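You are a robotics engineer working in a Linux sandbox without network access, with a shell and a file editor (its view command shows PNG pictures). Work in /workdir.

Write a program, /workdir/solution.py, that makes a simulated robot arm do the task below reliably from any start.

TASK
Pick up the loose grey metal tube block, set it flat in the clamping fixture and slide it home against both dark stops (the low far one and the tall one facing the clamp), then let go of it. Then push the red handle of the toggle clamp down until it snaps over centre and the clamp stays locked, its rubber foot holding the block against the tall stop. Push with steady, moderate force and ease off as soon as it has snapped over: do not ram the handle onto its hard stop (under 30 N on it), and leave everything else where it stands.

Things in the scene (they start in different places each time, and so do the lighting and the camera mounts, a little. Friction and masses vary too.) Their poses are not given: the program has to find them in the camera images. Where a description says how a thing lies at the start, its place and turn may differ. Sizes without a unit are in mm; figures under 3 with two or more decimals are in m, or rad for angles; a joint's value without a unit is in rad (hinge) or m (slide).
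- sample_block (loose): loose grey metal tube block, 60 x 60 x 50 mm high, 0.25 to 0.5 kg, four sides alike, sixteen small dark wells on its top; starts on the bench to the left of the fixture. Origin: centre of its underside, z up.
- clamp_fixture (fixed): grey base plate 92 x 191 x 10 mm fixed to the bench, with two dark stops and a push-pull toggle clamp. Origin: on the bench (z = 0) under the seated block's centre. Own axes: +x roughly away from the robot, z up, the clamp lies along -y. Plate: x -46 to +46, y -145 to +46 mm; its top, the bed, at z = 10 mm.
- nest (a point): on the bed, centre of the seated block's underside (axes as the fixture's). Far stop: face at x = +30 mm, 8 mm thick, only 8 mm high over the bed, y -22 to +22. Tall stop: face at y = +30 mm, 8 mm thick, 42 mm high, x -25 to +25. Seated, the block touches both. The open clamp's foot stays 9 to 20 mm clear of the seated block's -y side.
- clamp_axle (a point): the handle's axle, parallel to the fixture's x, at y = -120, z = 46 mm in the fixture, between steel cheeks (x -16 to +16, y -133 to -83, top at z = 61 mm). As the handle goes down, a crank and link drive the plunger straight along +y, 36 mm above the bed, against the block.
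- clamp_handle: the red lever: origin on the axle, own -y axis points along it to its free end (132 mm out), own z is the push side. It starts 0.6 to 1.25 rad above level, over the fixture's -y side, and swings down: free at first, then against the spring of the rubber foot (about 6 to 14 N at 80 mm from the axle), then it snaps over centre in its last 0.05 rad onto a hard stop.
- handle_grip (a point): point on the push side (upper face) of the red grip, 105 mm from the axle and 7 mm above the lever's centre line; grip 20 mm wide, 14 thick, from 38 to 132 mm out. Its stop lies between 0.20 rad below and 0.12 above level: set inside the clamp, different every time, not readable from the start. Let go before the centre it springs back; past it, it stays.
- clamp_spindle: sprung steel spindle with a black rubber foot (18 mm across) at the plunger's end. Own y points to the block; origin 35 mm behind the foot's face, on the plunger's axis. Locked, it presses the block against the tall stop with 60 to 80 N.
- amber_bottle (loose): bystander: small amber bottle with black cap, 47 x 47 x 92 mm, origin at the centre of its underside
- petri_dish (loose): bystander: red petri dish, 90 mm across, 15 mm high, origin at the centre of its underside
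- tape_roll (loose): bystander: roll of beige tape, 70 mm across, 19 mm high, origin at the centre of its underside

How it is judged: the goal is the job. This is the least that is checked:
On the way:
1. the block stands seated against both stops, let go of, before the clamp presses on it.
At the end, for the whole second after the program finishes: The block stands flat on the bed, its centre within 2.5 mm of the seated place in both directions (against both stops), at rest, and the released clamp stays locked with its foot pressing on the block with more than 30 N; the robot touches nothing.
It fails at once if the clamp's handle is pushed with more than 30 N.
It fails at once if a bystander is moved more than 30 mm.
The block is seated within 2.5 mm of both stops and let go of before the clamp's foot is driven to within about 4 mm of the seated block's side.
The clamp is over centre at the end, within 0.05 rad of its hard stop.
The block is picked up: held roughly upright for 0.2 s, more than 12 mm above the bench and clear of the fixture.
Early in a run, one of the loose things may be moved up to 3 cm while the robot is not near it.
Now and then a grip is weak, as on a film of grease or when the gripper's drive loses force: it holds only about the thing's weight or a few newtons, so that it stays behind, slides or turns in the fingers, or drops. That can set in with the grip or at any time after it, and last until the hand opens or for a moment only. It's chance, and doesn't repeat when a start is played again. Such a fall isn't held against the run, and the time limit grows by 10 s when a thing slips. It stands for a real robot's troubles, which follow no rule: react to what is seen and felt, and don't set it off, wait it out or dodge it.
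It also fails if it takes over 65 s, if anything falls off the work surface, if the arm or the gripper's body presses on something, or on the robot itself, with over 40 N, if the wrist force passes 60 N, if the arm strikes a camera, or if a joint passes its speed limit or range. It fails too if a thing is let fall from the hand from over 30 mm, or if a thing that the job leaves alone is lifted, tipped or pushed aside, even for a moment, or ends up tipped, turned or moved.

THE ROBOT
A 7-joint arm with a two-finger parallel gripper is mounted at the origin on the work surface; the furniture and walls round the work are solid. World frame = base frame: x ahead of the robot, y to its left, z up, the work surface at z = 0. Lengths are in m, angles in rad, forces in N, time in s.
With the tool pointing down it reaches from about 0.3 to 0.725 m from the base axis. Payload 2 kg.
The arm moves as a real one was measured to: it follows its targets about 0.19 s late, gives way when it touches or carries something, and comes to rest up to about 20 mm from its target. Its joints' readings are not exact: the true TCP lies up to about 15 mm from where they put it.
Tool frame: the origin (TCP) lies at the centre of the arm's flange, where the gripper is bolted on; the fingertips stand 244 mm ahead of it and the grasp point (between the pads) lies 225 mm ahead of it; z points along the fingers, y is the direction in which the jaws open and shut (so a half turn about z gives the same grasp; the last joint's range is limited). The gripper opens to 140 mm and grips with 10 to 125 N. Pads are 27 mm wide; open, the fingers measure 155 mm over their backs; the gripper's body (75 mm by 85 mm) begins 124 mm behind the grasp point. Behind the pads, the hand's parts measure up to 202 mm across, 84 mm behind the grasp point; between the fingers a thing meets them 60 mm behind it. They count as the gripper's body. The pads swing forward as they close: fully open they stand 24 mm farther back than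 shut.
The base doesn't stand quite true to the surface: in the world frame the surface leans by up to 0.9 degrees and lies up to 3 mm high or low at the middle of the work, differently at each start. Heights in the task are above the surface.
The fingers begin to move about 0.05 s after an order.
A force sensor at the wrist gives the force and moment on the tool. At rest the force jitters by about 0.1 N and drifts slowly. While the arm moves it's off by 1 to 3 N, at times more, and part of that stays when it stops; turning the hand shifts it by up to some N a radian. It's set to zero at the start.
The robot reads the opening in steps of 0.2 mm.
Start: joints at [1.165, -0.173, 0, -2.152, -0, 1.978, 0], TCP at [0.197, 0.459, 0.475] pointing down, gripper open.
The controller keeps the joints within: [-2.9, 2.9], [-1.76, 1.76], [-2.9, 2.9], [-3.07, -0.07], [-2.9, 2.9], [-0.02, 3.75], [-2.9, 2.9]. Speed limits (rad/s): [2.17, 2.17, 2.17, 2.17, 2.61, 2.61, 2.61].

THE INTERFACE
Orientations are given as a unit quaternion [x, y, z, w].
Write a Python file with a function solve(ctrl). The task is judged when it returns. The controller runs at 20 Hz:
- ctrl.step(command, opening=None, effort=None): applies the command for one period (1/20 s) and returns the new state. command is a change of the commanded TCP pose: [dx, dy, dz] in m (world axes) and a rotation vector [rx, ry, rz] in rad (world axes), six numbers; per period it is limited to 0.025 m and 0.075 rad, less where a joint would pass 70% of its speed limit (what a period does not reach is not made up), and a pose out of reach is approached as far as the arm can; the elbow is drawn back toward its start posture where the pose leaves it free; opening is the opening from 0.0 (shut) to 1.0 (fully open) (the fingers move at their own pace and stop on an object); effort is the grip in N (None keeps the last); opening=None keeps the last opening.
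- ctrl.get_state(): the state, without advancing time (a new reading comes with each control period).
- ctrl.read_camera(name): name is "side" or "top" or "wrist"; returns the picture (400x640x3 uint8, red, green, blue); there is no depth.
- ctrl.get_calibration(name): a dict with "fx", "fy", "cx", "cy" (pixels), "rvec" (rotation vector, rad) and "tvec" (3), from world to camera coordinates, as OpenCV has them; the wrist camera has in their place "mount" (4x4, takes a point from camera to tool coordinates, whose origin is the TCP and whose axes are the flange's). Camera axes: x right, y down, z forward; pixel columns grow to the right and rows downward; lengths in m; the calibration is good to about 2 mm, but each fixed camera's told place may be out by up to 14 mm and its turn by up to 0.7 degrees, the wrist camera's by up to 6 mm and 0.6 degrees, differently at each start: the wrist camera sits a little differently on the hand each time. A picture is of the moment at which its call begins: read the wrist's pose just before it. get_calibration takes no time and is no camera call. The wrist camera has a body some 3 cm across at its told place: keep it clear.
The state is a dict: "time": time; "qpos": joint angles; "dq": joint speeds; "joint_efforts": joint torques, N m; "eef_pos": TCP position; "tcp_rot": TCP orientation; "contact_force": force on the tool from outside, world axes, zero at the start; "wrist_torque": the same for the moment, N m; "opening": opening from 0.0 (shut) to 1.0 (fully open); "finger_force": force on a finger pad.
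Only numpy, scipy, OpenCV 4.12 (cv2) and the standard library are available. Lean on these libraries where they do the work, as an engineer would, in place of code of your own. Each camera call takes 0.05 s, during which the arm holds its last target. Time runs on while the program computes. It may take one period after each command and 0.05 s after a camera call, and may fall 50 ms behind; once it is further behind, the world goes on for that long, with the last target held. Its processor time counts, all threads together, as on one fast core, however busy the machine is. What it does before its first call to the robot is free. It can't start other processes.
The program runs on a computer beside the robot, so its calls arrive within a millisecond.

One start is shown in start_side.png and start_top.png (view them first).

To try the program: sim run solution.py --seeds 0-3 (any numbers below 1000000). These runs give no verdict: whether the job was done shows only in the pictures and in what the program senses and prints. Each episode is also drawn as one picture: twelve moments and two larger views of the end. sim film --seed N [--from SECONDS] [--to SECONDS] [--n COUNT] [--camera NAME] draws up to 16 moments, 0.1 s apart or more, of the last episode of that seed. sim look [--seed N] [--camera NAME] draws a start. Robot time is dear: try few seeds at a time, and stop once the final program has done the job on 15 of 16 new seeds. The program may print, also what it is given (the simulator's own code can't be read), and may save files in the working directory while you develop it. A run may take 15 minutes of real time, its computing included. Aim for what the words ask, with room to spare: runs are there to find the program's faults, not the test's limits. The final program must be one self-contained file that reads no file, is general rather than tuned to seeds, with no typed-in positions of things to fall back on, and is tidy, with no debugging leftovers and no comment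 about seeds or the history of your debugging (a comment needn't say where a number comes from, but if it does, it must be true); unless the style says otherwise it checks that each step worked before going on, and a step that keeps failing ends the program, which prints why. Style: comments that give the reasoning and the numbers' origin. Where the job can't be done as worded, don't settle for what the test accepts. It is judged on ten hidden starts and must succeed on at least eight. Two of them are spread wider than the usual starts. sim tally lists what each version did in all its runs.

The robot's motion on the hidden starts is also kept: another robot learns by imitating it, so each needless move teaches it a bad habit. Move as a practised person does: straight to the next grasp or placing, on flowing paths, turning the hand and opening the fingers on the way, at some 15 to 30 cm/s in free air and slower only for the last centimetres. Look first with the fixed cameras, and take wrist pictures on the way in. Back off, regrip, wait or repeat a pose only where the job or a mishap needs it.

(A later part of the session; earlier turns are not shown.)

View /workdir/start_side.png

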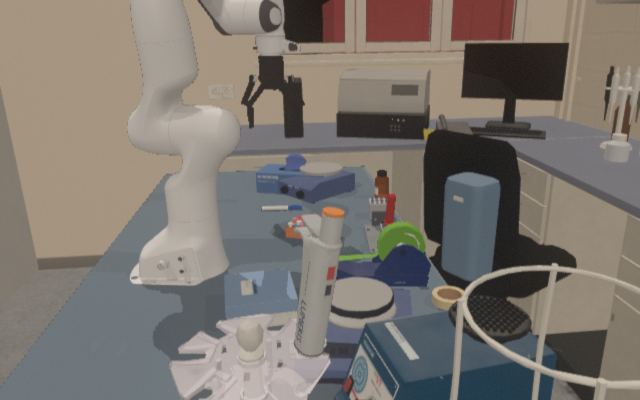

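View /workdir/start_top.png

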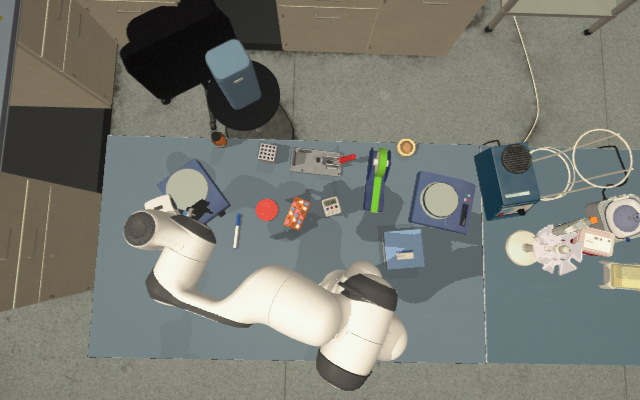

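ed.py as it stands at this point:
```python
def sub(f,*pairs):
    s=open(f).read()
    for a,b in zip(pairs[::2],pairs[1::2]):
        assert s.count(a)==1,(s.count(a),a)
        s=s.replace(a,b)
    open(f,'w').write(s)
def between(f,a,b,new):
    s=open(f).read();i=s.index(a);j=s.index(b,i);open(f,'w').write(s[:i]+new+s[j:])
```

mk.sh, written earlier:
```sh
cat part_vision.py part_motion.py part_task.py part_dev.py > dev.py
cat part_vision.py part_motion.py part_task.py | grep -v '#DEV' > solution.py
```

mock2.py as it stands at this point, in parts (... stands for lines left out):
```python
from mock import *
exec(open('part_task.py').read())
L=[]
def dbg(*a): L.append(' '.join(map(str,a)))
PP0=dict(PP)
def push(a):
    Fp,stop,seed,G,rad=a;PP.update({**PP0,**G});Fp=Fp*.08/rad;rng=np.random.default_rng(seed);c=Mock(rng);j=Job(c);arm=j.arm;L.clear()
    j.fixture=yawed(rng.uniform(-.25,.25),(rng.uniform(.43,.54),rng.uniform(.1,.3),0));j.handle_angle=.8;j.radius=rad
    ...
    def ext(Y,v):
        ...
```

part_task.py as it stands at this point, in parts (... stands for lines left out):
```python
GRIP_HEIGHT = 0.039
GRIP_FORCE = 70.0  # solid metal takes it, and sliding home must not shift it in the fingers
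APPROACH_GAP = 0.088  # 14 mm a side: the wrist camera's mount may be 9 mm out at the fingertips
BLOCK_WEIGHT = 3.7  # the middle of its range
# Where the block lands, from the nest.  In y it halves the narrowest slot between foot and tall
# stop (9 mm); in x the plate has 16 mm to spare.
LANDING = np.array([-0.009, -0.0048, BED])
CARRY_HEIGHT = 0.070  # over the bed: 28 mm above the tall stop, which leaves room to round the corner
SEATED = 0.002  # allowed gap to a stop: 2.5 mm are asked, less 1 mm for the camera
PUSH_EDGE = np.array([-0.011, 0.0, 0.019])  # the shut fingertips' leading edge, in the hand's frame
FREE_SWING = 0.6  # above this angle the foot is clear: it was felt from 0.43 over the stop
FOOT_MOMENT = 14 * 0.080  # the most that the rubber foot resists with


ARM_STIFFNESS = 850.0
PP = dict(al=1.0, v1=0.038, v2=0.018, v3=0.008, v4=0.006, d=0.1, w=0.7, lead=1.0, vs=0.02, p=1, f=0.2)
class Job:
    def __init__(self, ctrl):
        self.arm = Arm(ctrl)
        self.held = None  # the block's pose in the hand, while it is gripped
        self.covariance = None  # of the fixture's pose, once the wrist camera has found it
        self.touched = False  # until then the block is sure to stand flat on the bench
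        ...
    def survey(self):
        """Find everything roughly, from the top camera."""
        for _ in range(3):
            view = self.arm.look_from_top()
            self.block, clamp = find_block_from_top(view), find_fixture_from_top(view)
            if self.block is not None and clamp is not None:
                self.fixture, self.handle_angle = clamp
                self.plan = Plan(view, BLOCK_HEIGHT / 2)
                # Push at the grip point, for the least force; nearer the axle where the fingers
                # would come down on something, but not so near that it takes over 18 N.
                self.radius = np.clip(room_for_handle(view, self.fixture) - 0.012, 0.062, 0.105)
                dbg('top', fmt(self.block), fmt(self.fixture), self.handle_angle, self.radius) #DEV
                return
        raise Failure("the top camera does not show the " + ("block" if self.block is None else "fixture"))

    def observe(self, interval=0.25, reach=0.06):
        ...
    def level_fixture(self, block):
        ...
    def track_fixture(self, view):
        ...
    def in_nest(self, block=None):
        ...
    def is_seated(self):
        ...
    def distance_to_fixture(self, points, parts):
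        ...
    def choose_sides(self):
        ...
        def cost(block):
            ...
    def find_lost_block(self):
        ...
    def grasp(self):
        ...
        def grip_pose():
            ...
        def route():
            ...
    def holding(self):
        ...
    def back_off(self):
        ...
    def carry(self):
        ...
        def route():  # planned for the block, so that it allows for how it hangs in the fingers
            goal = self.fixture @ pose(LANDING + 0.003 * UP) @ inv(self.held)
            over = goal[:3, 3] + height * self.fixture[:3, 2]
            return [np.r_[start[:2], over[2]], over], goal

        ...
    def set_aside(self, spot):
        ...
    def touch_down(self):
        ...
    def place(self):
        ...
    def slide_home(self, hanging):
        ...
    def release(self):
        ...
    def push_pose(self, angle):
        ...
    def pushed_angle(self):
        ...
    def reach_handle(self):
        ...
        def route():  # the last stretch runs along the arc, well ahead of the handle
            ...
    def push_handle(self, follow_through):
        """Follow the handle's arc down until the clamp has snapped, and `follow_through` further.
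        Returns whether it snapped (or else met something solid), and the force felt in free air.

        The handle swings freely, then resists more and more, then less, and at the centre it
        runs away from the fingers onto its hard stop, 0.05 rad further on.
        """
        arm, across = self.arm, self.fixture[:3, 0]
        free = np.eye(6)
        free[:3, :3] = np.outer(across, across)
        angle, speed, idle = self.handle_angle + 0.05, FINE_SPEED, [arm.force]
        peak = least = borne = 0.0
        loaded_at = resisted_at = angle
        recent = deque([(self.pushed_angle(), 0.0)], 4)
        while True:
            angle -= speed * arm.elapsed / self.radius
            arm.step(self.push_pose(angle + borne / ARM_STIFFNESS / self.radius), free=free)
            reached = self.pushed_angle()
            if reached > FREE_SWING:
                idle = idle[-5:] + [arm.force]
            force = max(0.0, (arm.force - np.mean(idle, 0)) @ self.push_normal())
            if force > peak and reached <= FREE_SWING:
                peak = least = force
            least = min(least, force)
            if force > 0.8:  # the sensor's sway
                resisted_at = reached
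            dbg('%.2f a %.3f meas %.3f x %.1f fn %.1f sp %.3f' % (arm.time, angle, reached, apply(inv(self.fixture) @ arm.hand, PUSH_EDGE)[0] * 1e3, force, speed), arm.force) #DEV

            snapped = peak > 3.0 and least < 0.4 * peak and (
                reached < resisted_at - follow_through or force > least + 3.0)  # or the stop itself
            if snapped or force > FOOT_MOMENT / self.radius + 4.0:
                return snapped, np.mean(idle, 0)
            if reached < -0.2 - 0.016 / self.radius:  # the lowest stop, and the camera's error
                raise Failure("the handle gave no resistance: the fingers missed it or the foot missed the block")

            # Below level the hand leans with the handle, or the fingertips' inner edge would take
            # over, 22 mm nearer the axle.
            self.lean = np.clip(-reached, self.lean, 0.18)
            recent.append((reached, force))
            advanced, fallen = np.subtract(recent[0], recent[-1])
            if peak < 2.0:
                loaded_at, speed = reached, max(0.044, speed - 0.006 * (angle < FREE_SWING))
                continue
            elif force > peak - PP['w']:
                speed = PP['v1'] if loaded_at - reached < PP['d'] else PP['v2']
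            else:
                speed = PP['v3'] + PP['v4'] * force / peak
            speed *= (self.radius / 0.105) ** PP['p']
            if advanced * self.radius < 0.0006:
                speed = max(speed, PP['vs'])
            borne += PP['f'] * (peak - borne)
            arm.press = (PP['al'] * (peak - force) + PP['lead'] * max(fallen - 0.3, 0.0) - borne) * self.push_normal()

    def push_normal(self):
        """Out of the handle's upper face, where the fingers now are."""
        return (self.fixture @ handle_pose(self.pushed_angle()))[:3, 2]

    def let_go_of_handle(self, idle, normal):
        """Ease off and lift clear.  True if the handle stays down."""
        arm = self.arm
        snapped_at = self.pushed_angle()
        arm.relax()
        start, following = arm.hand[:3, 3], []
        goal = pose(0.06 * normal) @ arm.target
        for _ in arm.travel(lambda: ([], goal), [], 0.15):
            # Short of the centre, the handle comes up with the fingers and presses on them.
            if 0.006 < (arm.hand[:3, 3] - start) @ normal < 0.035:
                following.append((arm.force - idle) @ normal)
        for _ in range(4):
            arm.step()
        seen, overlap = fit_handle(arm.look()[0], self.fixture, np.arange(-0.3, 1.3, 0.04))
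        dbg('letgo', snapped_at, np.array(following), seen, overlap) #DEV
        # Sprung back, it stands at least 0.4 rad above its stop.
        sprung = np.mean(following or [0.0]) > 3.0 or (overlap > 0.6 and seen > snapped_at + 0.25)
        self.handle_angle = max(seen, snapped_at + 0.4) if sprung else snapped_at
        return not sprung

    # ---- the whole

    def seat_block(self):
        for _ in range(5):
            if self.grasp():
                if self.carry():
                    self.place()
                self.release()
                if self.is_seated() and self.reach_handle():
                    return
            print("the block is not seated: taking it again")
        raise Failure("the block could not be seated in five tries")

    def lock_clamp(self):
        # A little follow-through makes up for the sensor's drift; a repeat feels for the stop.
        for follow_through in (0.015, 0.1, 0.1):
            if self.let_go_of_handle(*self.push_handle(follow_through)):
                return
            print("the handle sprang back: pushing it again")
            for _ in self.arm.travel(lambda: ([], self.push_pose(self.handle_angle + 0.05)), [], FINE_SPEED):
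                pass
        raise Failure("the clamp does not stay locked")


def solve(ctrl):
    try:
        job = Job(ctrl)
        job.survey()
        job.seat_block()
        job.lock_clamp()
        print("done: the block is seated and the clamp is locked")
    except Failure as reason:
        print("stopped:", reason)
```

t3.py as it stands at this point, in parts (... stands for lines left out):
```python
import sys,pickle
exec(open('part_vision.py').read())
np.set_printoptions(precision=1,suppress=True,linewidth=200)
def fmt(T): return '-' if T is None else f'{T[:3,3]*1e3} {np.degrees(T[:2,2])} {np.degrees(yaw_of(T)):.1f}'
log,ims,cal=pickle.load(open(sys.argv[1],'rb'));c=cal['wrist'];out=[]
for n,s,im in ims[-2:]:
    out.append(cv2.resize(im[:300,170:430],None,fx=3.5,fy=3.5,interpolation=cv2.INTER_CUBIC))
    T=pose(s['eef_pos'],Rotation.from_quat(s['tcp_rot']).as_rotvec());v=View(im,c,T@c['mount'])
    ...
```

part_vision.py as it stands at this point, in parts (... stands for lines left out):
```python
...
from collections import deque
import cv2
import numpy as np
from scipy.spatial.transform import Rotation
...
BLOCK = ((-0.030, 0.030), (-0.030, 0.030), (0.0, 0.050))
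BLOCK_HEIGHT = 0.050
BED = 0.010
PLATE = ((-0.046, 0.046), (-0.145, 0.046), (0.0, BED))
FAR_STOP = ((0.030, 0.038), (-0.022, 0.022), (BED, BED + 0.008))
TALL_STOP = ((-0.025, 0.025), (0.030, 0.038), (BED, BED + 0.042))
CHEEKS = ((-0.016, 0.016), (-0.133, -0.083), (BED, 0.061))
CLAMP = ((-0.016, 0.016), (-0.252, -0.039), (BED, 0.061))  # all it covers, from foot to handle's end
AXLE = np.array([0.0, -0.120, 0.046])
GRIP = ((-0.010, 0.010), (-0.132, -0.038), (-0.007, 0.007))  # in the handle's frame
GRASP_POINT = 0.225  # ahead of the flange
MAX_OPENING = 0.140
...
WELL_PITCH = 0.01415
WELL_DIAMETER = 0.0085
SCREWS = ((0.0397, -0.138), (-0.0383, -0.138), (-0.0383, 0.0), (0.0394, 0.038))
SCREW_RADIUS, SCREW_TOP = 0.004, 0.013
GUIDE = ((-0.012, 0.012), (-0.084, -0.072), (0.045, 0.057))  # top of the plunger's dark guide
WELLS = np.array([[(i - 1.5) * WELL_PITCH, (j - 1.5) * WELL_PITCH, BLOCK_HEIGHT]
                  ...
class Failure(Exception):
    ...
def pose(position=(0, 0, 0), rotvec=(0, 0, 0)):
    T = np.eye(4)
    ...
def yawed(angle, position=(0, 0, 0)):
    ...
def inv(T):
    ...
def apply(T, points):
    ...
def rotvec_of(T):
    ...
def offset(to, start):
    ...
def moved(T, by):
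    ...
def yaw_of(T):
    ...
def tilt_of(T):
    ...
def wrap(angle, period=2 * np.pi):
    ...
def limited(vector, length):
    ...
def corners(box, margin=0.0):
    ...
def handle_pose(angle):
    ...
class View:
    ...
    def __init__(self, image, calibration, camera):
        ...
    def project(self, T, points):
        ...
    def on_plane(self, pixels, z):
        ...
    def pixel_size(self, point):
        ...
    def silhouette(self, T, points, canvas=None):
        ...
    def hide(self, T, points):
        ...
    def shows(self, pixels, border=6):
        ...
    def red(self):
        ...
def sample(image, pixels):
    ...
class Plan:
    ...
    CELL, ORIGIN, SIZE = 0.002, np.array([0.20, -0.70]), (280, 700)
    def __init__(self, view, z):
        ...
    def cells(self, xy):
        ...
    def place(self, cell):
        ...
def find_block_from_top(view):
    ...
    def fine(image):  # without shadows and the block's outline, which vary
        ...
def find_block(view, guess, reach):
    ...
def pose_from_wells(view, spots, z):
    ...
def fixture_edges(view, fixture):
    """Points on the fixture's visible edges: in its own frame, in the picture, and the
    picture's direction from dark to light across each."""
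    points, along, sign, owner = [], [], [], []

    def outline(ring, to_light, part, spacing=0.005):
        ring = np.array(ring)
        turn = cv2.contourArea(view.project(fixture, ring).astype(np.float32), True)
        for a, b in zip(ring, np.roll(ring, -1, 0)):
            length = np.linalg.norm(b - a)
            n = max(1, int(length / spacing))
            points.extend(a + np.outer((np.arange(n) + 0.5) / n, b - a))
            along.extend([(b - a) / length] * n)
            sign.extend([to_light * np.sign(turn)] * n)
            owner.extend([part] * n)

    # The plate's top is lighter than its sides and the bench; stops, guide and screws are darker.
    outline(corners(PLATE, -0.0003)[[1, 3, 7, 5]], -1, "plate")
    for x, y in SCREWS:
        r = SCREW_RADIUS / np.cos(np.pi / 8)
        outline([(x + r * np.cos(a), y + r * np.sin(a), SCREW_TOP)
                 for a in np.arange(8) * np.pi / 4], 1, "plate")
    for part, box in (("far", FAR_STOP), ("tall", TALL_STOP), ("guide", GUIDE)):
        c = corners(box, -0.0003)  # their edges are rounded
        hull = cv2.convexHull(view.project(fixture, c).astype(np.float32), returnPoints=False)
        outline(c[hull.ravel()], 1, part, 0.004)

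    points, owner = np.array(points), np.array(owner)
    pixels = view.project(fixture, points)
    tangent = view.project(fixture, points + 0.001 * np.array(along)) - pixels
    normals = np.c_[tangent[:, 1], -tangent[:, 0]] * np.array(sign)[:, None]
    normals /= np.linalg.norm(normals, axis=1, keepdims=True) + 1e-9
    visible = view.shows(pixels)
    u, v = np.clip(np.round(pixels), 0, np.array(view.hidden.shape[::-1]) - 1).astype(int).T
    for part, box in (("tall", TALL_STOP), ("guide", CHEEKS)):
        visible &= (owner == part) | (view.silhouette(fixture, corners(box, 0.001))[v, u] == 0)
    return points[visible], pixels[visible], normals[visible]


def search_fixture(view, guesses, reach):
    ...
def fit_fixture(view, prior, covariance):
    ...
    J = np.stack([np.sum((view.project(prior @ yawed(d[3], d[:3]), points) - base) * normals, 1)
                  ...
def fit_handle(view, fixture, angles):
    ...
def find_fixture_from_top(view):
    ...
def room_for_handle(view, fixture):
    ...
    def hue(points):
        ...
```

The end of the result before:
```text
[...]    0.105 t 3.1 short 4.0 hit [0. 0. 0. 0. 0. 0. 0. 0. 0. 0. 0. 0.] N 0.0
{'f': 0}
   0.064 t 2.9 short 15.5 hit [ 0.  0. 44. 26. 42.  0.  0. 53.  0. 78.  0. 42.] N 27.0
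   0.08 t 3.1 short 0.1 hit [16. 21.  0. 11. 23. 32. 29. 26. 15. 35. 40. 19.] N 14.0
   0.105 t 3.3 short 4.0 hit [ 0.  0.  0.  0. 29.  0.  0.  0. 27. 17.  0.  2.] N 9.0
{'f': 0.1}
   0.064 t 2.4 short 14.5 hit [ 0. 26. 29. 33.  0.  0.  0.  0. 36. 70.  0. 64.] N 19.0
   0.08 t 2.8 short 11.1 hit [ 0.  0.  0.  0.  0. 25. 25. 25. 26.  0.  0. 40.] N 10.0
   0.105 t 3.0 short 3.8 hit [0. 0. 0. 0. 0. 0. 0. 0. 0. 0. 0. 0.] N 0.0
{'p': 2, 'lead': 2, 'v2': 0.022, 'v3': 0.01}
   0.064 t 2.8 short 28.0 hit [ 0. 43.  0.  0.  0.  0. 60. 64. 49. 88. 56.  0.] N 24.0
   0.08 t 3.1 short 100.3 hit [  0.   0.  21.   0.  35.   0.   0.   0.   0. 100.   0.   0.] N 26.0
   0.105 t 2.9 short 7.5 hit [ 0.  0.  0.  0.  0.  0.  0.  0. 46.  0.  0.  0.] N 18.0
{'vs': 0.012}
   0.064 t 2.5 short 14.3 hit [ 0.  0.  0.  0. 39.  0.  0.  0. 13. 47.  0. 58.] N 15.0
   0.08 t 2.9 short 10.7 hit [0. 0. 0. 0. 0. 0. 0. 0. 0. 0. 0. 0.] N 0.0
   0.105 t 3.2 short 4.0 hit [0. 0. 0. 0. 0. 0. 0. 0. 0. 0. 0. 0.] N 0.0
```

```bash
cd /workdir; python3 - <<'E'
from ed import *
sub('part_task.py',"""            snapped = peak > 3.0 and least < 0.4 * peak and (
                reached < resisted_at - follow_through or force > least + 3.0)  # or the stop itself
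""","""            deepest = min(deepest, reached)
            on_stop = force > least + 3.0 and reached < deepest + 0.01
            snapped = peak > 3.0 and least < 0.4 * peak and (on_stop or reached < resisted_at - follow_through)
""","loaded_at = resisted_at = angle","loaded_at = resisted_at = deepest = angle","lead=1.0, vs=0.02","lead=0.5, vs=0.016")
E
python3 mock2.py "[{},dict(lead=1),dict(al=1.15),dict(al=1.15,lead=0),dict(al=1.3,lead=0,vs=.025),dict(f=.12),dict(v2=.015),dict(w=.5)]"
```

```text
{}
   0.064 t 2.4 short 4.0 hit [ 0. 15. 13. 21.  0. 42.  0. 20. 54. 83. 51. 67.] N 24.0
   0.08 t 2.8 short 3.5 hit [ 0.  0.  0.  0.  0. 18.  0.  0. 23.  0.  0.  0.] N 6.0
   0.105 t 3.1 short 3.9 hit [0. 0. 0. 0. 0. 0. 0. 0. 0. 0. 0. 0.] N 0.0
{'lead': 1}
   0.064 t 2.5 short 3.2 hit [ 0. 19.  0. 25. 43. 31.  0.  0. 13. 62.  0. 45.] N 15.0
   0.08 t 2.8 short 4.3 hit [ 0.  0.  0.  0.  0.  0.  0.  0.  0. 34. 23.  0.] N 8.0
   0.105 t 3.1 short 4.0 hit [0. 0. 0. 0. 0. 0. 0. 0. 0. 0. 0. 0.] N 0.0
{'al': 1.15}
   0.064 t 2.5 short 1.5 hit [13.  0.  0. 19. 77. 28.  0.  0. 40. 79.  9. 60.] N 24.0
   0.08 t 3.0 short 4.0 hit [ 0.  0.  0. 12.  0.  0.  0.  0.  0. 28. 37. 23.] N 10.0
   0.105 t 3.2 short 4.4 hit [0. 0. 0. 0. 0. 0. 0. 0. 0. 0. 0. 0.] N 0.0
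{'al': 1.15, 'lead': 0}
   0.064 t 2.4 short 99.4 hit [ 0. 18. 21. 19. 25. 78. 36. 39. 68. 91. 62. 75.] N 28.0
   0.08 t 2.8 short 2.4 hit [ 0.  0.  0.  0.  0. 26.  0.  0. 39.  0. 15.  0.] N 11.0
   0.105 t 3.1 short 4.3 hit [0. 0. 0. 0. 0. 0. 0. 0. 0. 0. 0. 0.] N 0.0
{'al': 1.3, 'lead': 0, 'vs': 0.025}
   0.064 t 2.4 short 3.8 hit [46. 32. 32. 38.  0.  0. 47. 44. 82. 78. 99. 79.] N 55.0
   0.08 t 2.8 short 3.7 hit [ 0.  0.  0.  0.  0. 31. 26.  0. 38.  0.  0. 33.] N 11.0
   0.105 t 3.1 short 4.8 hit [ 0.  0.  0.  0.  0.  0.  0.  0. 26.  0.  0.  0.] N 4.0
{'f': 0.12}
   0.064 t 2.5 short 2.3 hit [ 0.  0. 20. 15. 29. 58. 12. 40. 60. 83. 74. 76.] N 58.0
   0.08 t 2.8 short 2.8 hit [ 0.  0.  0.  0.  0. 19.  0.  8. 22.  0.  0.  0.] N 6.0
   0.105 t 3.1 short 3.8 hit [0. 0. 0. 0. 0. 0. 0. 0. 0. 0. 0. 0.] N 0.0
{'v2': 0.015}
   0.064 t 2.6 short 3.2 hit [ 0.  0. 24. 20. 19. 36.  0.  3. 44. 74. 40. 60.] N 21.0
   0.08 t 2.9 short 2.6 hit [ 0.  0.  0.  0.  0. 14.  0.  0. 20.  0. 30.  0.] N 8.0
   0.105 t 3.1 short 4.5 hit [0. 0. 0. 0. 0. 0. 0. 0. 0. 0. 0. 0.] N 0.0
{'w': 0.5}
   0.064 t 2.5 short 2.2 hit [ 0. 15. 11. 21.  0. 46.  0.  6. 54. 83. 53. 63.] N 24.0
   0.08 t 2.8 short 2.8 hit [ 0.  0.  0.  0.  0.  0.  0.  2. 19.  0.  0.  0.] N 4.0
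   0.105 t 3.1 short 4.1 hit [0. 0. 0. 0. 0. 0. 0. 0. 0. 0. 0. 0.] N 0.0
```

```bash
cd /workdir; python3 - <<'E'
from ed import *
between('part_task.py',"            if peak < 2.0:\n","    def push_normal",'''
            # Speeds and gains were tuned on a model of the arm, with the stiffest clamp.
            if peak < 2.0:
                loaded_at, speed = reached, max(0.044, speed - 0.006 * (angle < FREE_SWING))
                continue
            if force < peak - 0.7:
                rate = 0.075 + 0.06 * force / peak  # rad/s
            else:  # the peak comes about 0.13 rad after the first 2 N
                rate = 0.36 if loaded_at - reached < 0.1 else 0.16
            sticking = advanced * self.radius < 0.0006
            speed = max(rate * self.radius, 0.016 * sticking)
            # Order the load as a force rather than by a target far ahead, which would also press
            # sideways.  Take it off again as it falls, a little ahead of time, or the arm's
            # wound-up springs would shoot the hand at the stop.
            borne += 0.2 * (peak - borne)
            relief = peak - force + 0.8 * max(fallen - 0.3, 0.0)
            arm.press = (relief - borne) * self.push_normal()

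''')
between('part_task.py',"ARM_STIFFNESS = 850","class Job","ARM_STIFFNESS = 850.0  # N/m, measured pressing down on the handle's stop\n\n\n")
between('part_task.py',"    def let_go_of_handle","    # ---- the whole",'''    def let_go_of_handle(self, idle):
        """Ease off and lift clear.  True if the handle stays down."""
        arm, normal, left_at = self.arm, self.push_normal(), self.pushed_angle()
        arm.relax()
        start, following = arm.hand[:3, 3], []
        goal = pose(0.55 * self.radius * normal) @ arm.target  # clear of it even if it springs back
        for _ in arm.travel(lambda: ([], goal), [], 0.15):
            # Short of the centre, the handle comes up with the fingers and presses on them.
            if 0.05 < (arm.hand[:3, 3] - start) @ normal / self.radius < 0.3:
                following.append((arm.force - idle) @ normal)
        for _ in range(3):  # the arm's lag
            arm.step()
        seen, overlap = fit_handle(arm.look()[0], self.fixture, np.arange(-0.3, 1.3, 0.04))
        dbg('letgo', left_at, np.array(following), seen, overlap) #DEV
        # Sprung back, it stands 0.4 rad over its stop.  Partly hidden, it may just look so.
        sprung = np.mean(following or [0.0]) > 1.5 or (overlap > 0.88 and seen > left_at + 0.3)
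        self.handle_angle = left_at + 0.45
        return not sprung

''')
between('part_task.py',"    def lock_clamp","def solve",'''    def lock_clamp(self):
        follow_through, stop = 0.015, None  # a little follow-through makes up for the sensor's drift
        for _ in range(3):
            snapped, idle = self.push_handle(follow_through)
            reached = self.pushed_angle()
            # Solid at or below where it snapped before is the hard stop: it was locked after all.
            locked = snapped or (stop is not None and reached < stop + 0.03)
            if self.let_go_of_handle(idle) and locked:
                return
            if locked:
                print("the handle sprang back: pushing again, as far as its stop")
                follow_through, stop = 0.1, reached
            else:
                print("the fingers met something beside the handle: pushing again, nearer the axle")
                self.radius = max(self.radius - 0.015, MIN_RADIUS)
            self.lean = 0.0
            for _ in self.arm.travel(lambda: ([], self.push_pose(self.handle_angle + 0.05)), [], FINE_SPEED):
                pass
        raise Failure("the clamp could not be locked in three tries")


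''')
sub('part_task.py',"- 0.012, 0.062, 0.105)","- 0.012, MIN_RADIUS, GRIP_RADIUS)",
"would come down on something, but not so near that it takes over 18 N.","would come down on something.",
"FREE_SWING = ","GRIP_RADIUS = 0.105  # the handle's grip point\nMIN_RADIUS = 0.062  # pushing any nearer the axle could take over 18 N\nFREE_SWING = ",
"LANDING + 0.003 * UP","LANDING + 0.005 * UP")
E
sh mk.sh; cat > go.sh <<'E'
touch d/stamp; sleep 1; sim run ${2:-dev.py} --seeds $1 | grep -v '^  printed' | cut -c1-170; sh sm.sh $(find d -name 'run_*.txt' -newer d/stamp | sort)
E
cat > sm.sh <<'E'
for f in "$@"; do echo "== $f"; grep -E '^(top|search|touch|letgo)' $f | sed -E 's/([0-9]\.[0-9]{3})[0-9]+/\1/g' | tr '\n' ';'; echo; grep slide $f | sed -n '1p;$p'; grep -A400 slide $f | grep -v slide | grep ' B \[' | tail -3 | sed 's/B.*F \[[^]]*\] \[[^]]*\]//'; grep ' meas ' $f | awk '{if($9>m)m=$9} END{printf "peak %s: ",m}'; grep ' meas ' $f | awk '{print $5,$7,$9}' | tail -14 | tr '\n' '|'; echo; done
E
sh go.sh 100-105
```

```text
seed 100: ran (13.03 s, 0.23 s of it while the program computed)
  peaks (forces smoothed over 0.04 s; joint_speed as a share of its limit): {'wrist_N': 10.89, 'joint_speed': 0.31}
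    done: the block is seated and the clamp is locked
    d/run_14_8362 end 11.73
seed 101: ran (14.42 s, 0.22 s of it while the program computed)
  peaks (forces smoothed over 0.04 s; joint_speed as a share of its limit): {'wrist_N': 9.23, 'joint_speed': 0.48}
    done: the block is seated and the clamp is locked
    d/run_12_0860 end 13.12
seed 102: ran (18.16 s, 0.31 s of it while the program computed)
  peaks (forces smoothed over 0.04 s; joint_speed as a share of its limit): {'wrist_N': 8.01, 'joint_speed': 0.29}
    the handle sprang back: pushing again, as far as its stop
    done: the block is seated and the clamp is locked
    d/run_11_9252 end 16.79
seed 103: ran (14.47 s, 0.28 s of it while the program computed)
  peaks (forces smoothed over 0.04 s; joint_speed as a share of its limit): {'wrist_N': 11.85, 'joint_speed': 0.48}
    done: the block is seated and the clamp is locked
    d/run_13_2435 end 13.18
seed 104: ran (13.24 s, 0.24 s of it while the program computed)
  peaks (forces smoothed over 0.04 s; joint_speed as a share of its limit): {'wrist_N': 7.77, 'joint_speed': 0.5}
    done: the block is seated and the clamp is locked
    d/run_15_1755 end 11.94
seed 105: ran (13.52 s, 0.22 s of it while the program computed)
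  peaks (forces smoothed over 0.04 s; joint_speed as a share of its limit): {'wrist_N': 12.71, 'joint_speed': 0.48}
    done: the block is seated and the clamp is locked
    d/run_16_8567 end 12.22
seed 100 drawn, picture: /workdir/pics/film_19_100.png
seed 101 drawn, picture: /workdir/pics/film_19_101.png
seed 102 drawn, picture: /workdir/pics/film_19_102.png
seed 103 drawn, picture: /workdir/pics/film_19_103.png
seed 104 drawn, picture: /workdir/pics/film_19_104.png
seed 105 drawn, picture: /workdir/pics/film_19_105.png
6 run
== d/run_11_9252.txt
top [512. 258.   0.] [ 0. -0.] -10.0 [490.1 144.2  -0. ] [0. 0.] -8.0 1.050 0.102;search 0.664;touch 5.641;letgo 0.234 [1.  1.6 2.4] 0.579 0.949;letgo 0.149 [-2.2 -2.  -1.2 -1. ] -0.3 0.628;
5.64 slide [8.9 4.1] [ 0.9 -0.1] 5.8 [0. 0.] [False False]
6.34 slide [-0.7  0.1] [4.2 4.3] 5.1 [6.  5.2] [ True  True]
6.79  -8.0 96 0.75 * rel [ 0.4 -0.3  0.6] [-0.3  0.6] -0.2
7.04  -8.1 115 0.76 * rel [-0.  -0.2  0.7] [0.1 0.4] -0.1
7.29  -8.1 139 0.83 * rel [ 0.1 -0.6  0.7] [0.1 1.1] -0.1
peak 6.3: 0.185 -0.4 0.0|0.183 -0.3 0.0|0.179 -0.2 0.0|0.175 -0.3 0.0|0.171 -0.3 0.0|0.167 -0.3 0.0|0.163 -0.3 0.0|0.159 -0.2 0.0|0.155 -0.2 0.0|0.151 -0.2 0.1|0.150 -0.1 1.6|0.150 -0.1 2.0|0.150 -0.1 1.9|0.149 -0.2 3.8|
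== d/run_12_0860.txt
top [402. 338.   0.] [ 0. -0.] -45.0 [513.  199.2  -0. ] [0. 0.] 0.0 1.000 0.105;search 0.657;touch 6.566;letgo 0.133 [-1.3 -1.4 -0.8 -0.4] 0.019 0.949;
6.57 slide [7.6 6.8] [-0.3  0.2] 1.2 [0. 0.] [False False]
7.07 slide [0.1 1. ] [5.6 3.1] 9.1 [4.4 4. ] [ True  True]
7.52  -1.5 98 0.71 * rel [-0.6 -1.7  3.7] [-0.3  0.2] 0.2
7.77  -1.5 107 0.78 * rel [-0.7 -1.8  4.4] [-0.1  0.3] 0.2
8.02  -1.5 137 0.74 * rel [-0.4 -0.5  2.5] [-0.5  0.2] 0.1
peak 6.2: 0.198 1.2 2.6|0.193 1.1 2.3|0.189 1.1 1.9|0.184 1.1 1.6|0.179 1.1 1.7|0.175 1.1 1.4|0.172 1.1 1.4|0.168 1.1 1.5|0.165 1.1 1.3|0.160 1.1 1.4|0.155 1.1 1.0|0.149 1.1 0.7|0.141 1.0 0.7|0.133 0.7 0.1|
== d/run_13_2435.txt
top [400. 320.   0.] [ 0. -0.] -40.0 [479.5 174.6  -0. ] [0. 0.] 6.0 0.975 0.105;search 0.476;touch 6.625;letgo 0.104 [-1.7 -1.  -1.2  0.1] -0.020 0.925;
6.62 slide [7.1 7.2] [0.5 1.7] 5.7 [0. 0.] [False False]
7.22 slide [-0.3  0.9] [3.8 4.4] 6.8 [4.8 5.2] [ True  True]
7.67  4.4 88 0.85 * rel [-0.  -1.2  2.7] [-0.   0.2] 0.0
7.92  4.4 103 0.78 * rel [-0.3 -1.4  3.4] [0.3 0.5] 0.0
8.18  4.4 137 0.72 * rel [ 0.  -1.3  3.1] [0.2 0.7] -0.2
peak 6.6: 0.170 2.7 3.0|0.163 2.7 2.5|0.157 2.8 2.2|0.150 2.8 1.8|0.146 2.8 1.5|0.142 2.8 1.6|0.141 2.8 1.7|0.140 2.8 1.8|0.138 2.8 1.8|0.136 2.8 1.7|0.131 2.8 1.6|0.124 2.8 1.2|0.115 2.8 0.7|0.105 2.9 0.1|
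== d/run_14_8362.txt
top [392. 286.   0.] [ 0. -0.] -10.0 [500.1 192.3  -0. ] [0. 0.] -14.0 1.100 0.105;search 0.601;touch 5.233;letgo 0.173 [-1.2 -1.3 -1.5 -0.3] 0.179 0.934;
5.23 slide [8.1 6.6] [-0.1  0.2] 5.0 [0. 0.] [False False]
5.83 slide [0.2 0.8] [3.6 4.6] 7.9 [4.8 5.2] [ True  True]
6.28  -14.4 99 0.84 * rel [-0.2 -1.3  2.4] [0.  0.6] -0.1
6.53  -14.5 111 0.75 * rel [ 0.5 -1.3  2.6] [-0.8  0.4] -0.2
6.78  -14.6 141 0.69 * rel [-0.2 -1.2  3.1] [0.1 0.3] -0.0
peak 6.6: 0.252 0.0 2.6|0.246 0.1 2.2|0.243 0.1 1.9|0.241 0.1 1.9|0.240 0.1 2.0|0.240 0.2 1.9|0.240 0.2 2.4|0.239 0.2 2.6|0.235 0.2 2.3|0.226 0.2 2.6|0.215 0.1 1.9|0.202 0.0 1.4|0.187 -0.2 0.5|0.173 -0.5 0.4|
== d/run_15_1755.txt
top [390. 316.   0.] [0. 0.] 10.0 [488.7 223.3  -0. ] [0. 0.] -10.0 0.900 0.105;search 0.410;touch 5.191;letgo -0.026 [-1.3 -1.4 -1.5 -1. ] -0.100 0.968;
5.19 slide [7.7 6.1] [ 0. -0.] 4.5 [0. 0.] [False False]
5.89 slide [-0.3  0.8] [4.6 5.1] 6.1 [6.  4.8] [ True  True]
6.34  -12.0 96 0.81 * rel [ 0.  -1.5  3.2] [-0.   0.5] -0.2
6.59  -12.0 123 0.77 * rel [ 0.  -1.8  3.7] [-0.   0.6] -0.3
6.84  -12.1 134 0.64 * rel [ 0.1 -1.9  3.6] [-0.   0.9] -0.3
peak 6.0: 0.052 -1.4 3.6|0.045 -1.4 3.3|0.039 -1.4 3.0|0.033 -1.4 3.4|0.029 -1.3 3.4|0.027 -1.3 3.4|0.023 -1.4 3.3|0.019 -1.4 3.2|0.013 -1.4 2.9|0.006 -1.5 2.4|-0.002 -1.4 1.9|-0.011 -1.4 0.9|-0.019 -1.4 0.3|-0.026 -1.3 0.0|
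== d/run_16_8567.txt
top [400. 322.   0.] [0. 0.] 5.0 [451.  197.2  -0. ] [0. 0.] -2.0 1.050 0.105;search 0.615;touch 5.216;letgo 0.123 [-0.9 -0.1 -0.6 -0.3] -0.020 0.939;
5.22 slide [7.3 5.9] [0.5 0.5] 5.1 [0. 0.] [False False]
5.92 slide [-0.2  1.1] [4.3 5. ] 6.0 [6.  5.6] [ True  True]
6.37  -3.1 87 0.90 * rel [-0.3 -1.4  2.9] [-0.   0.4] 0.1
6.62  -3.1 99 0.82 * rel [-0.3 -1.5  3.3] [-0.   0.5] 0.0
6.87  -3.0 141 0.69 * rel [-0.  -0.5  2.1] [-0.2 -0.1] 0.0
peak 6.3: 0.172 4.5 1.7|0.164 4.7 1.0|0.159 4.8 0.7|0.154 5.0 0.5|0.151 5.3 0.5|0.150 5.8 0.0|0.151 6.5 0.0|0.151 7.0 0.0|0.150 7.2 0.3|0.148 7.3 0.8|0.145 7.2 0.9|0.141 7.1 0.5|0.134 7.0 0.6|0.124 6.6 0.1|
```

```bash
cd /workdir; grep -E 'meas|letgo' d/run_11_*.txt | awk '$5<0.75' | head -62; python3 - <<'E'
import pickle,glob,cv2,numpy as np
o=[]
for k,t in ((11,6.54),(12,7.27),(14,6.03),(15,6.1),(16,6.12),(6,6.23),(4,6.83),(8,8.5)):
    log,ims,cal=pickle.load(open(glob.glob(f'd/run_{k}_*.pkl')[0],'rb'))
    n,s,im=min(ims,key=lambda i:abs(i[1]['time']-t));o.append(cv2.resize(im[:260,195:395],None,fx=2.5,fy=2.5,interpolation=cv2.INTER_CUBIC))
cv2.imwrite('a.png',np.vstack([np.hstack(o[:4]),np.hstack(o[4:])])[...,::-1])
E
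```

View /workdir/a.png

```text
8.69 a 0.554 meas 0.716 x -1.5 fn 0.3 sp 0.074 [-0.1  1.6  0.4]
8.74 a 0.521 meas 0.678 x -1.5 fn 0.1 sp 0.068 [0.4 0.9 0.7]
8.79 a 0.490 meas 0.642 x -1.5 fn 0.0 sp 0.062 [0.2 1.  0.5]
8.84 a 0.463 meas 0.610 x -1.4 fn 1.3 sp 0.056 [-0.4  1.7  2.2]
8.89 a 0.438 meas 0.583 x -1.3 fn 2.8 sp 0.050 [-0.9  2.5  3.4]
8.94 a 0.420 meas 0.561 x -1.3 fn 3.6 sp 0.037 [-1.   3.1  4. ]
8.99 a 0.402 meas 0.543 x -1.3 fn 4.0 sp 0.037 [-0.6  4.2  3.8]
9.04 a 0.384 meas 0.530 x -1.2 fn 4.4 sp 0.037 [-1.1  3.3  4.8]
9.09 a 0.366 meas 0.519 x -1.3 fn 4.8 sp 0.037 [-0.3  4.   4.8]
9.14 a 0.348 meas 0.508 x -1.3 fn 5.3 sp 0.037 [-0.5  4.3  5.2]
9.19 a 0.340 meas 0.496 x -1.3 fn 5.2 sp 0.016 [-0.7  4.1  5.2]
9.24 a 0.332 meas 0.482 x -1.3 fn 4.8 sp 0.016 [-0.4  4.2  4.7]
9.29 a 0.324 meas 0.469 x -1.3 fn 5.7 sp 0.016 [-0.5  4.1  5.8]
9.34 a 0.316 meas 0.457 x -1.3 fn 6.0 sp 0.016 [-0.3  4.9  5.8]
9.39 a 0.308 meas 0.446 x -1.3 fn 5.4 sp 0.016 [-0.5  4.5  5.3]
9.44 a 0.300 meas 0.436 x -1.4 fn 5.2 sp 0.016 [-0.2  4.5  5.1]
9.49 a 0.294 meas 0.424 x -1.4 fn 5.1 sp 0.013 [-0.2  3.8  5.3]
9.54 a 0.288 meas 0.414 x -1.4 fn 5.0 sp 0.013 [-0.3  3.9  5.1]
9.59 a 0.281 meas 0.406 x -1.5 fn 5.0 sp 0.013 [-0.1  4.6  4.8]
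9.64 a 0.275 meas 0.399 x -1.5 fn 5.1 sp 0.013 [-0.   4.6  5. ]
9.69 a 0.269 meas 0.394 x -1.5 fn 5.2 sp 0.013 [-0.1  3.8  5.4]
9.74 a 0.263 meas 0.389 x -1.5 fn 5.1 sp 0.013 [-0.1  4.3  5.1]
9.79 a 0.256 meas 0.383 x -1.5 fn 5.1 sp 0.013 [-0.2  4.2  5.2]
9.84 a 0.250 meas 0.375 x -1.5 fn 5.2 sp 0.013 [-0.2  4.5  5.2]
9.89 a 0.244 meas 0.367 x -1.5 fn 4.8 sp 0.013 [-0.1  4.4  4.8]
9.94 a 0.237 meas 0.357 x -1.5 fn 4.4 sp 0.013 [-0.3  4.4  4.3]
9.99 a 0.232 meas 0.347 x -1.4 fn 4.4 sp 0.012 [-0.2  4.3  4.4]
10.04 a 0.226 meas 0.337 x -1.4 fn 3.8 sp 0.012 [-0.6  4.   4. ]
10.09 a 0.220 meas 0.328 x -1.4 fn 3.5 sp 0.012 [-0.3  3.9  3.6]
10.14 a 0.214 meas 0.320 x -1.4 fn 3.0 sp 0.011 [-0.1  3.9  3.1]
10.19 a 0.209 meas 0.314 x -1.4 fn 2.9 sp 0.011 [-0.3  4.2  3. ]
10.24 a 0.204 meas 0.310 x -1.4 fn 2.8 sp 0.011 [-0.5  2.9  3.3]
10.29 a 0.199 meas 0.309 x -1.3 fn 2.9 sp 0.010 [-0.6  3.1  3.3]
10.34 a 0.194 meas 0.307 x -1.4 fn 2.9 sp 0.011 [-0.6  3.5  3.2]
10.39 a 0.188 meas 0.305 x -1.4 fn 2.9 sp 0.011 [-0.8  3.3  3.2]
10.44 a 0.181 meas 0.302 x -1.4 fn 2.9 sp 0.016 [-0.5  4.   3. ]
10.49 a 0.175 meas 0.297 x -1.4 fn 3.1 sp 0.011 [-0.4  3.6  3.3]
10.54 a 0.170 meas 0.290 x -1.3 fn 2.9 sp 0.011 [-0.4  3.7  3.1]
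10.59 a 0.165 meas 0.282 x -1.3 fn 2.3 sp 0.011 [-0.4  3.5  2.6]
10.64 a 0.160 meas 0.272 x -1.4 fn 2.2 sp 0.010 [-0.6  3.   2.7]
10.69 a 0.155 meas 0.261 x -1.3 fn 1.4 sp 0.010 [-0.4  2.7  2. ]
10.74 a 0.151 meas 0.250 x -1.1 fn 1.0 sp 0.009 [-0.2  2.2  1.7]
10.79 a 0.147 meas 0.241 x -0.9 fn 0.1 sp 0.009 [-0.1  1.5  0.8]
10.84 a 0.143 meas 0.234 x -0.5 fn 0.3 sp 0.008 [-0.4  1.3  1.1]
12.24 a 0.656 meas 0.743 x 0.8 fn 0.0 sp 0.080 [ 0.1  0.2 -0. ]
12.29 a 0.617 meas 0.727 x 1.0 fn 0.5 sp 0.080 [0.1 0.6 0.5]
12.34 a 0.578 meas 0.703 x 1.0 fn 0.0 sp 0.080 [ 0.1 -0.4  0.1]
12.39 a 0.541 meas 0.675 x 1.0 fn 0.1 sp 0.074 [0.  0.1 0.4]
12.44 a 0.508 meas 0.644 x 1.0 fn 0.3 sp 0.068 [0.2 0.9 0.2]
12.49 a 0.478 meas 0.614 x 1.1 fn 2.5 sp 0.062 [0.1 2.1 2.6]
12.54 a 0.450 meas 0.589 x 1.1 fn 2.5 sp 0.056 [-0.4  1.6  3. ]
12.59 a 0.432 meas 0.568 x 1.2 fn 3.9 sp 0.037 [-1.   2.1  4.4]
12.64 a 0.414 meas 0.551 x 1.2 fn 4.3 sp 0.037 [-0.8  2.2  4.8]
12.69 a 0.396 meas 0.538 x 1.2 fn 4.7 sp 0.037 [-1.1  2.5  5.1]
12.74 a 0.378 meas 0.526 x 1.1 fn 4.6 sp 0.037 [-0.7  2.7  4.8]
12.79 a 0.360 meas 0.515 x 1.1 fn 5.2 sp 0.037 [-0.8  2.3  5.7]
12.84 a 0.342 meas 0.503 x 1.1 fn 5.6 sp 0.037 [-0.6  2.9  5.8]
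12.89 a 0.334 meas 0.489 x 1.0 fn 6.0 sp 0.016 [-0.4  3.2  6.1]
12.94 a 0.326 meas 0.473 x 1.0 fn 5.8 sp 0.016 [0.1 3.3 5.8]
12.99 a 0.318 meas 0.460 x 0.7 fn 5.5 sp 0.016 [1.1 3.1 5.5]
13.04 a 0.310 meas 0.450 x 0.5 fn 5.2 sp 0.016 [1.4 3.2 5.1]
13.09 a 0.304 meas 0.443 x 0.6 fn 5.5 sp 0.013 [1.3 3.6 5.2]
```

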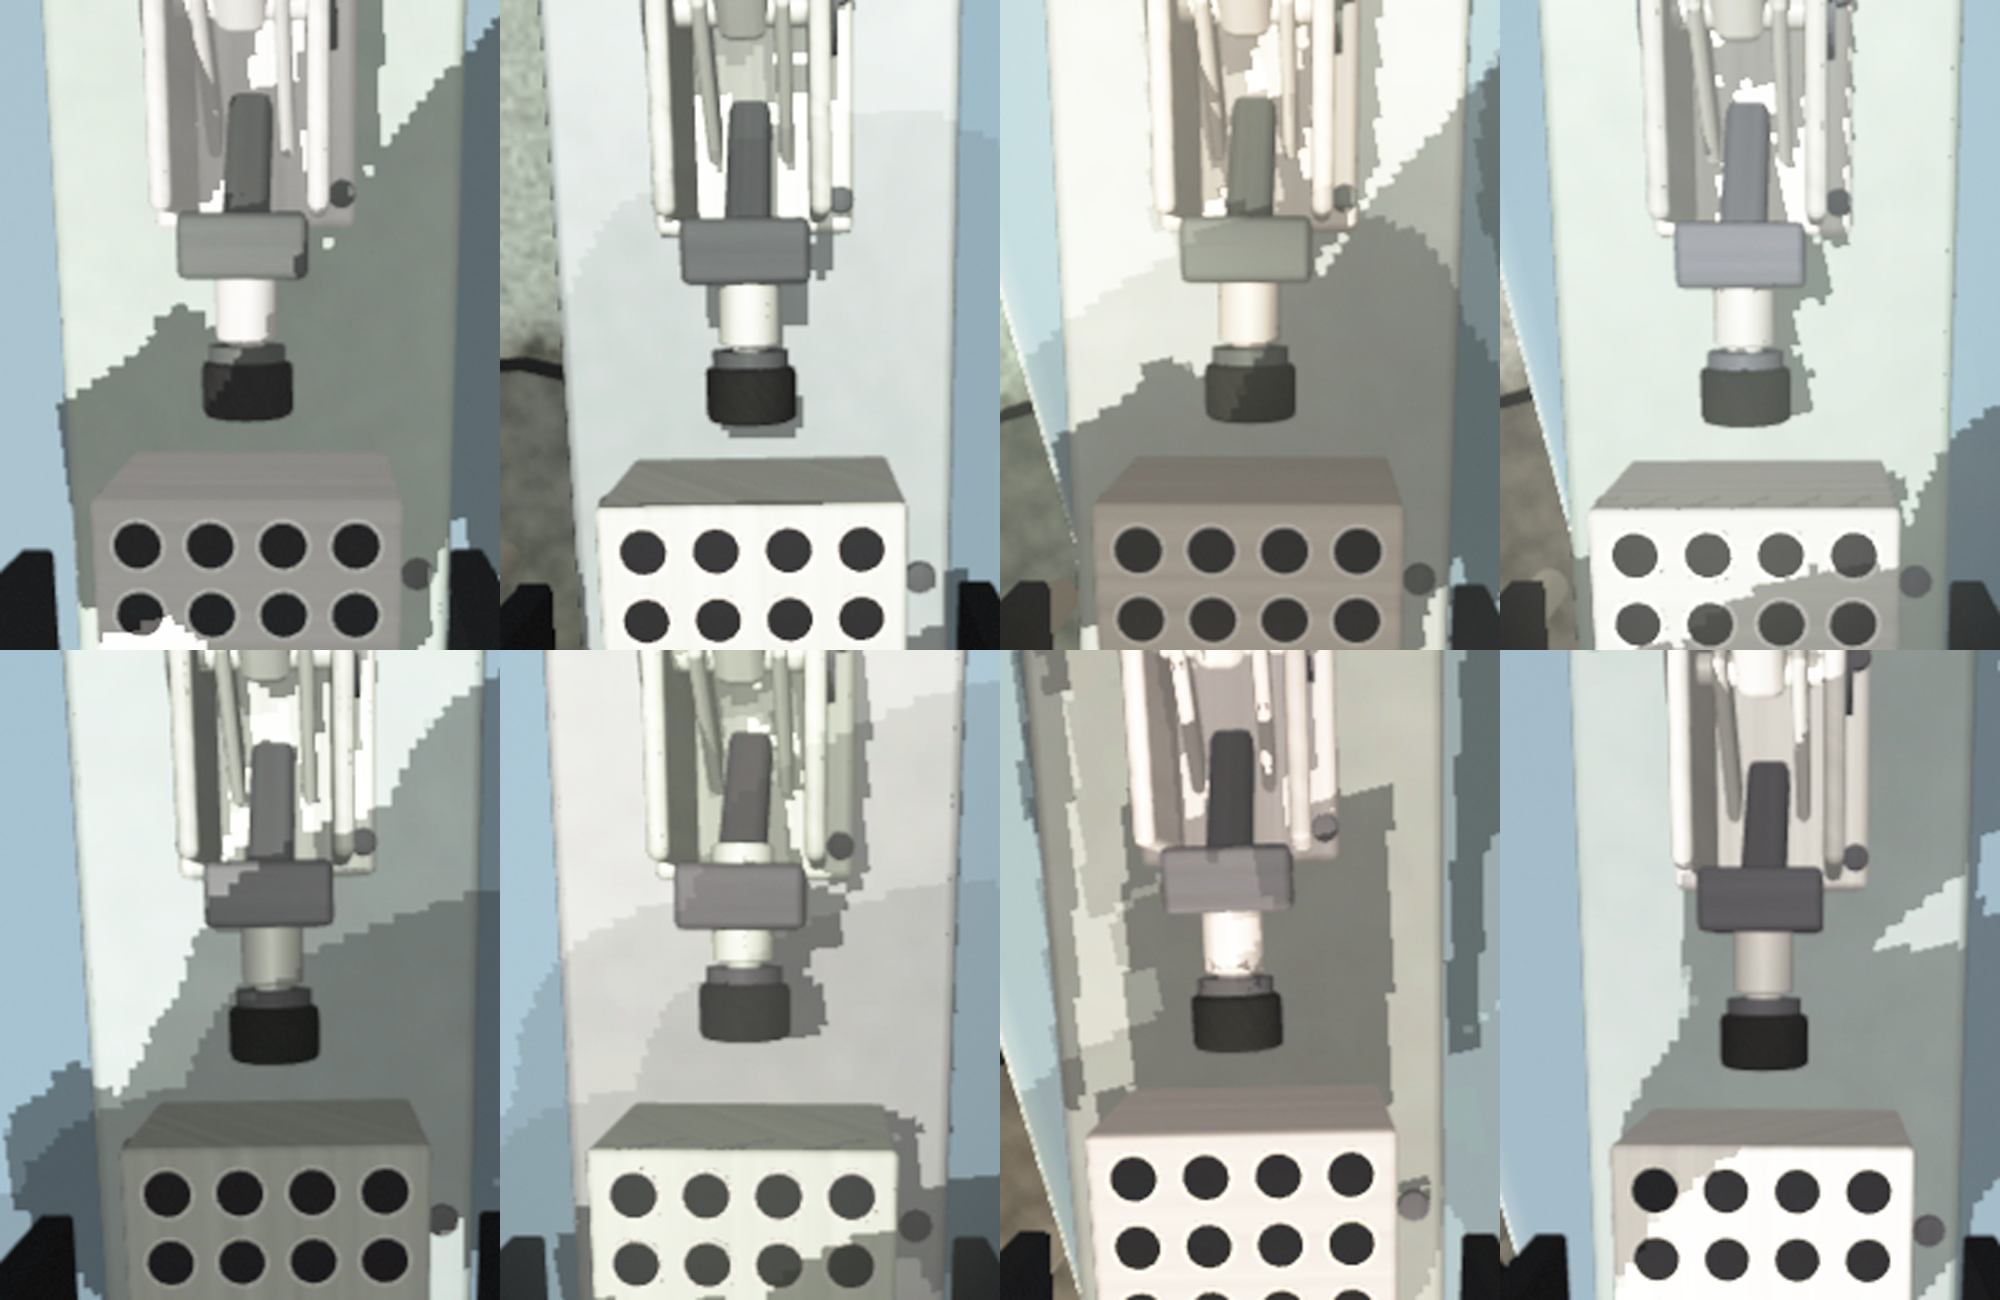

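```bash
cd /workdir; python3 - <<'E'
from ed import *
sub('part_vision.py',"outline(corners(PLATE, -0.0003)[[1, 3, 7, 5]], -1, \"plate\")","outline(corners(PLATE, -0.00075)[[1, 3, 7, 5]], -1, \"plate\")  # inside its rounded edge")
sub('part_task.py',"FREE_SWING = 0.6  # above this angle the foot is clear: it was felt from 0.43 over the stop",
"FREE_SWING = 0.68  # the foot is felt from 0.47 over the stop, and the camera may be 0.07 out",
"idle = idle[-5:] + [arm.force]","idle = idle[-7:] + [arm.force]",
"0.006 * (angle < FREE_SWING)","0.006 * (angle < FREE_SWING - 0.08)",
"follow_through, stop = 0.015, None  # a little follow-through makes up for the sensor's drift",
"# The last 0.8 N fade within 0.035 rad, drift included; the stop is 0.05 beyond the centre.\n        follow_through, stop = 0.035, None",
"            borne += 0.2","            free[:3, :3] = 0  # friction on the handle now holds the fingertips sideways\n            borne += 0.2")
E
sh mk.sh; cat > inj.py <<'E'
import sys
mode,out=sys.argv[1:3]
cond={'stay':'j.held is not None and a.press[2]>0 and h>-0.5','bench':'z>0.045 and y>0.09','nest':'z<0.035 and abs(y)<0.012','stop':'0<y<0.045 and z>0.05','slip':'z>0.03 and y>0.07','edge':'0.045<y<0.085 and z>0.05'}[mode]
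n={'slip':1,'stay':9}.get(mode,4)
s=open('dev.py').read()+f'''
_J=[];_init=Job.__init__
def _i(self,c): _J[:]=[self,0]; _init(self,c)
Job.__init__=_i;_step=Rec.step
def _s(s,cmd,opening=None,effort=None):
    j,k=_J;a=j.arm
    if k==0 and j.held is not None:
        x,y,z=j.in_nest(a.hand@j.held)[:3,3];h=z
        if {cond}: k=_J[1]=1;dbg('INJECT',a.time,x,y,z);print('inject {mode}',round(a.time,2))
    if 0<k<={n}: opening=0.455;_J[1]+=1
    elif k=={n}+1:
        _J[1]+=1
        if opening is None and j.held is not None: opening=0
    return _step(s,cmd,opening,effort)
Rec.step=_s
'''
open(out,'w').write(s)
E
for m in stay bench nest slip; do python3 inj.py $m inj_$m.py; done; touch d/stamp; (sim run inj_stay.py --seeds 106; sim run inj_bench.py --seeds 107;  sim run inj_nest.py --seeds 108; sim run inj_slip.py --seeds 109) | grep -v '^  printed'; sh sm.sh $(find d -name 'run_*.txt' -newer d/stamp | sort)
```

```text
seed 106: ran (5.18 s, 0.33 s of it while the program computed)
  peaks (forces smoothed over 0.04 s; joint_speed as a share of its limit): {'wrist_N': 9.25, 'joint_speed': 0.39}
    inject stay 3.13
    the block is slipping: setting it down for a new grip
    the block is not seated: taking it again
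    stopped: the wrist camera does not show the block where the top camera did
    d/run_17_7704 end 3.88
seed 106 drawn, picture: /workdir/pics/film_20_106.png
1 run
seed 107: ran (18.25 s, 0.2 s of it while the program computed)
  peaks (forces smoothed over 0.04 s; joint_speed as a share of its limit): {'wrist_N': 10.15, 'joint_speed': 0.56}
    inject bench 3.6
    the block slipped out of the fingers
    the block is not seated: taking it again
    done: the block is seated and the clamp is locked
    d/run_18_4153 end 16.95
seed 107 drawn, picture: /workdir/pics/film_21_107.png
1 run
seed 108: ran (13.59 s, 0.19 s of it while the program computed)
  peaks (forces smoothed over 0.04 s; joint_speed as a share of its limit): {'wrist_N': 14.76, 'joint_speed': 0.4}
    inject nest 4.74
    done: the block is seated and the clamp is locked
    d/run_19_8899 end 12.29
seed 108 drawn, picture: /workdir/pics/film_22_108.png
1 run
seed 109: ran (13.87 s, 0.22 s of it while the program computed)
  peaks (forces smoothed over 0.04 s; joint_speed as a share of its limit): {'wrist_N': 11.45, 'joint_speed': 0.5}
    inject slip 3.32
    done: the block is seated and the clamp is locked
    d/run_20_8151 end 12.57
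seed 109 drawn, picture: /workdir/pics/film_23_109.png
1 run
== d/run_17_7704.txt
top [412. 282.   0.] [0. 0.] 0.0 [511.7 178.7  -0. ] [0. 0.] -4.0 1.150 0.105;search 0.617;
peak : 
== d/run_18_4153.txt
top [394. 280.   0.] [ 0. -0.] -25.0 [482.8 110.   -0. ] [0. 0.] 2.0 0.975 0.090;search 0.742;touch 9.9;letgo -0.049 [-1.2 -0.7 -0.6 -0.1] 0.619 0.462;
9.90 slide [7.6 5. ] [0.6 0.4] 4.1 [0. 0.] [False False]
10.60 slide [-0.2  0. ] [4.2 4.6] 4.2 [6.  4.8] [ True  True]
11.05  2.1 96 0.89 * rel [-0.3  0.   0.4] [-0.2  0.3] 0.0
11.30  2.1 106 0.92 * rel [-0.1 -0.2  0.5] [-0.4  0.4] -0.0
11.55  2.0 134 0.90 * rel [-0.2  0.2  0.1] [-0.1  0.5] -0.1
peak 6.9: 0.017 0.4 2.5|0.010 0.4 2.1|0.003 0.4 1.3|-0.004 0.4 0.9|-0.009 0.5 0.3|-0.012 0.5 0.0|-0.013 0.4 0.0|-0.013 0.4 0.0|-0.015 0.3 0.0|-0.017 0.1 0.0|-0.022 -0.1 0.1|-0.028 -0.2 0.2|-0.038 -0.4 0.2|-0.050 -0.9 0.0|
== d/run_19_8899.txt
top [388. 262.   0.] [0. 0.] 5.0 [507.4 206.1  -0. ] [0. 0.] -6.0 0.975 0.105;search 0.579;touch 5.291;letgo 0.027 [-1.6 -1.2 -0.6 -0.2] -0.020 0.944;
5.29 slide [6.6 3.1] [-0.8 -0.1] 0.6 [0. 0.] [False False]
5.99 slide [-0.6 -0.5] [4.1 4.7] 1.0 [6. 6.] [ True  True]
6.44  -7.5 105 0.80 * rel [-0.4 -0.6  0.9] [0.3 0.5] 0.0
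6.69  -7.5 122 0.81 * rel [-0.6 -0.3  0.5] [0.4 0.4] 0.0
6.94  -7.5 134 0.81 * rel [ 0.1  0.4 -0.8] [-0.3  0.3] -0.2
peak 6.3: 0.092 -0.9 1.6|0.088 -0.9 1.3|0.084 -0.9 1.2|0.081 -0.9 1.2|0.078 -0.9 1.1|0.074 -0.9 1.4|0.070 -1.0 0.9|0.065 -1.0 1.0|0.059 -1.0 0.5|0.052 -1.1 0.2|0.044 -1.3 0.1|0.037 -1.7 0.0|0.031 -1.8 0.0|0.028 -1.8 0.0|
== d/run_20_8151.txt
top [366. 310.   0.] [ 0. -0.] -35.0 [450.2 190.4  -0. ] [0. 0.] -6.0 0.875 0.105;search 0.708;touch 5.066;letgo -0.130 [-1.4 -1.5 -1.1 -0.5] -0.180 0.976;
5.07 slide [9.5 5.5] [0.4 0.2] 3.2 [0. 0.] [False False]
5.77 slide [-0.4 -0.7] [4.3 4.7] 5.4 [5.6 6. ] [ True  True]
6.22  -7.9 94 0.87 * rel [ 0.3 -0.6  0.8] [-0.2  0.8] -0.1
6.47  -7.9 111 0.89 * rel [ 0.1 -0.4  0.7] [-0.   0.7] -0.0
6.72  -7.9 134 0.81 * rel [ 0.3 -0.4 -0.1] [-0.1  1.3] -0.1
peak 6.2: -0.077 5.1 1.5|-0.083 5.1 1.3|-0.089 5.1 1.1|-0.095 5.0 1.1|-0.100 4.8 0.3|-0.105 4.6 0.4|-0.111 4.4 0.0|-0.115 4.3 0.0|-0.118 4.1 0.0|-0.120 4.2 0.0|-0.123 4.1 0.0|-0.125 4.0 0.4|-0.127 3.9 0.2|-0.130 3.8 0.1|
```

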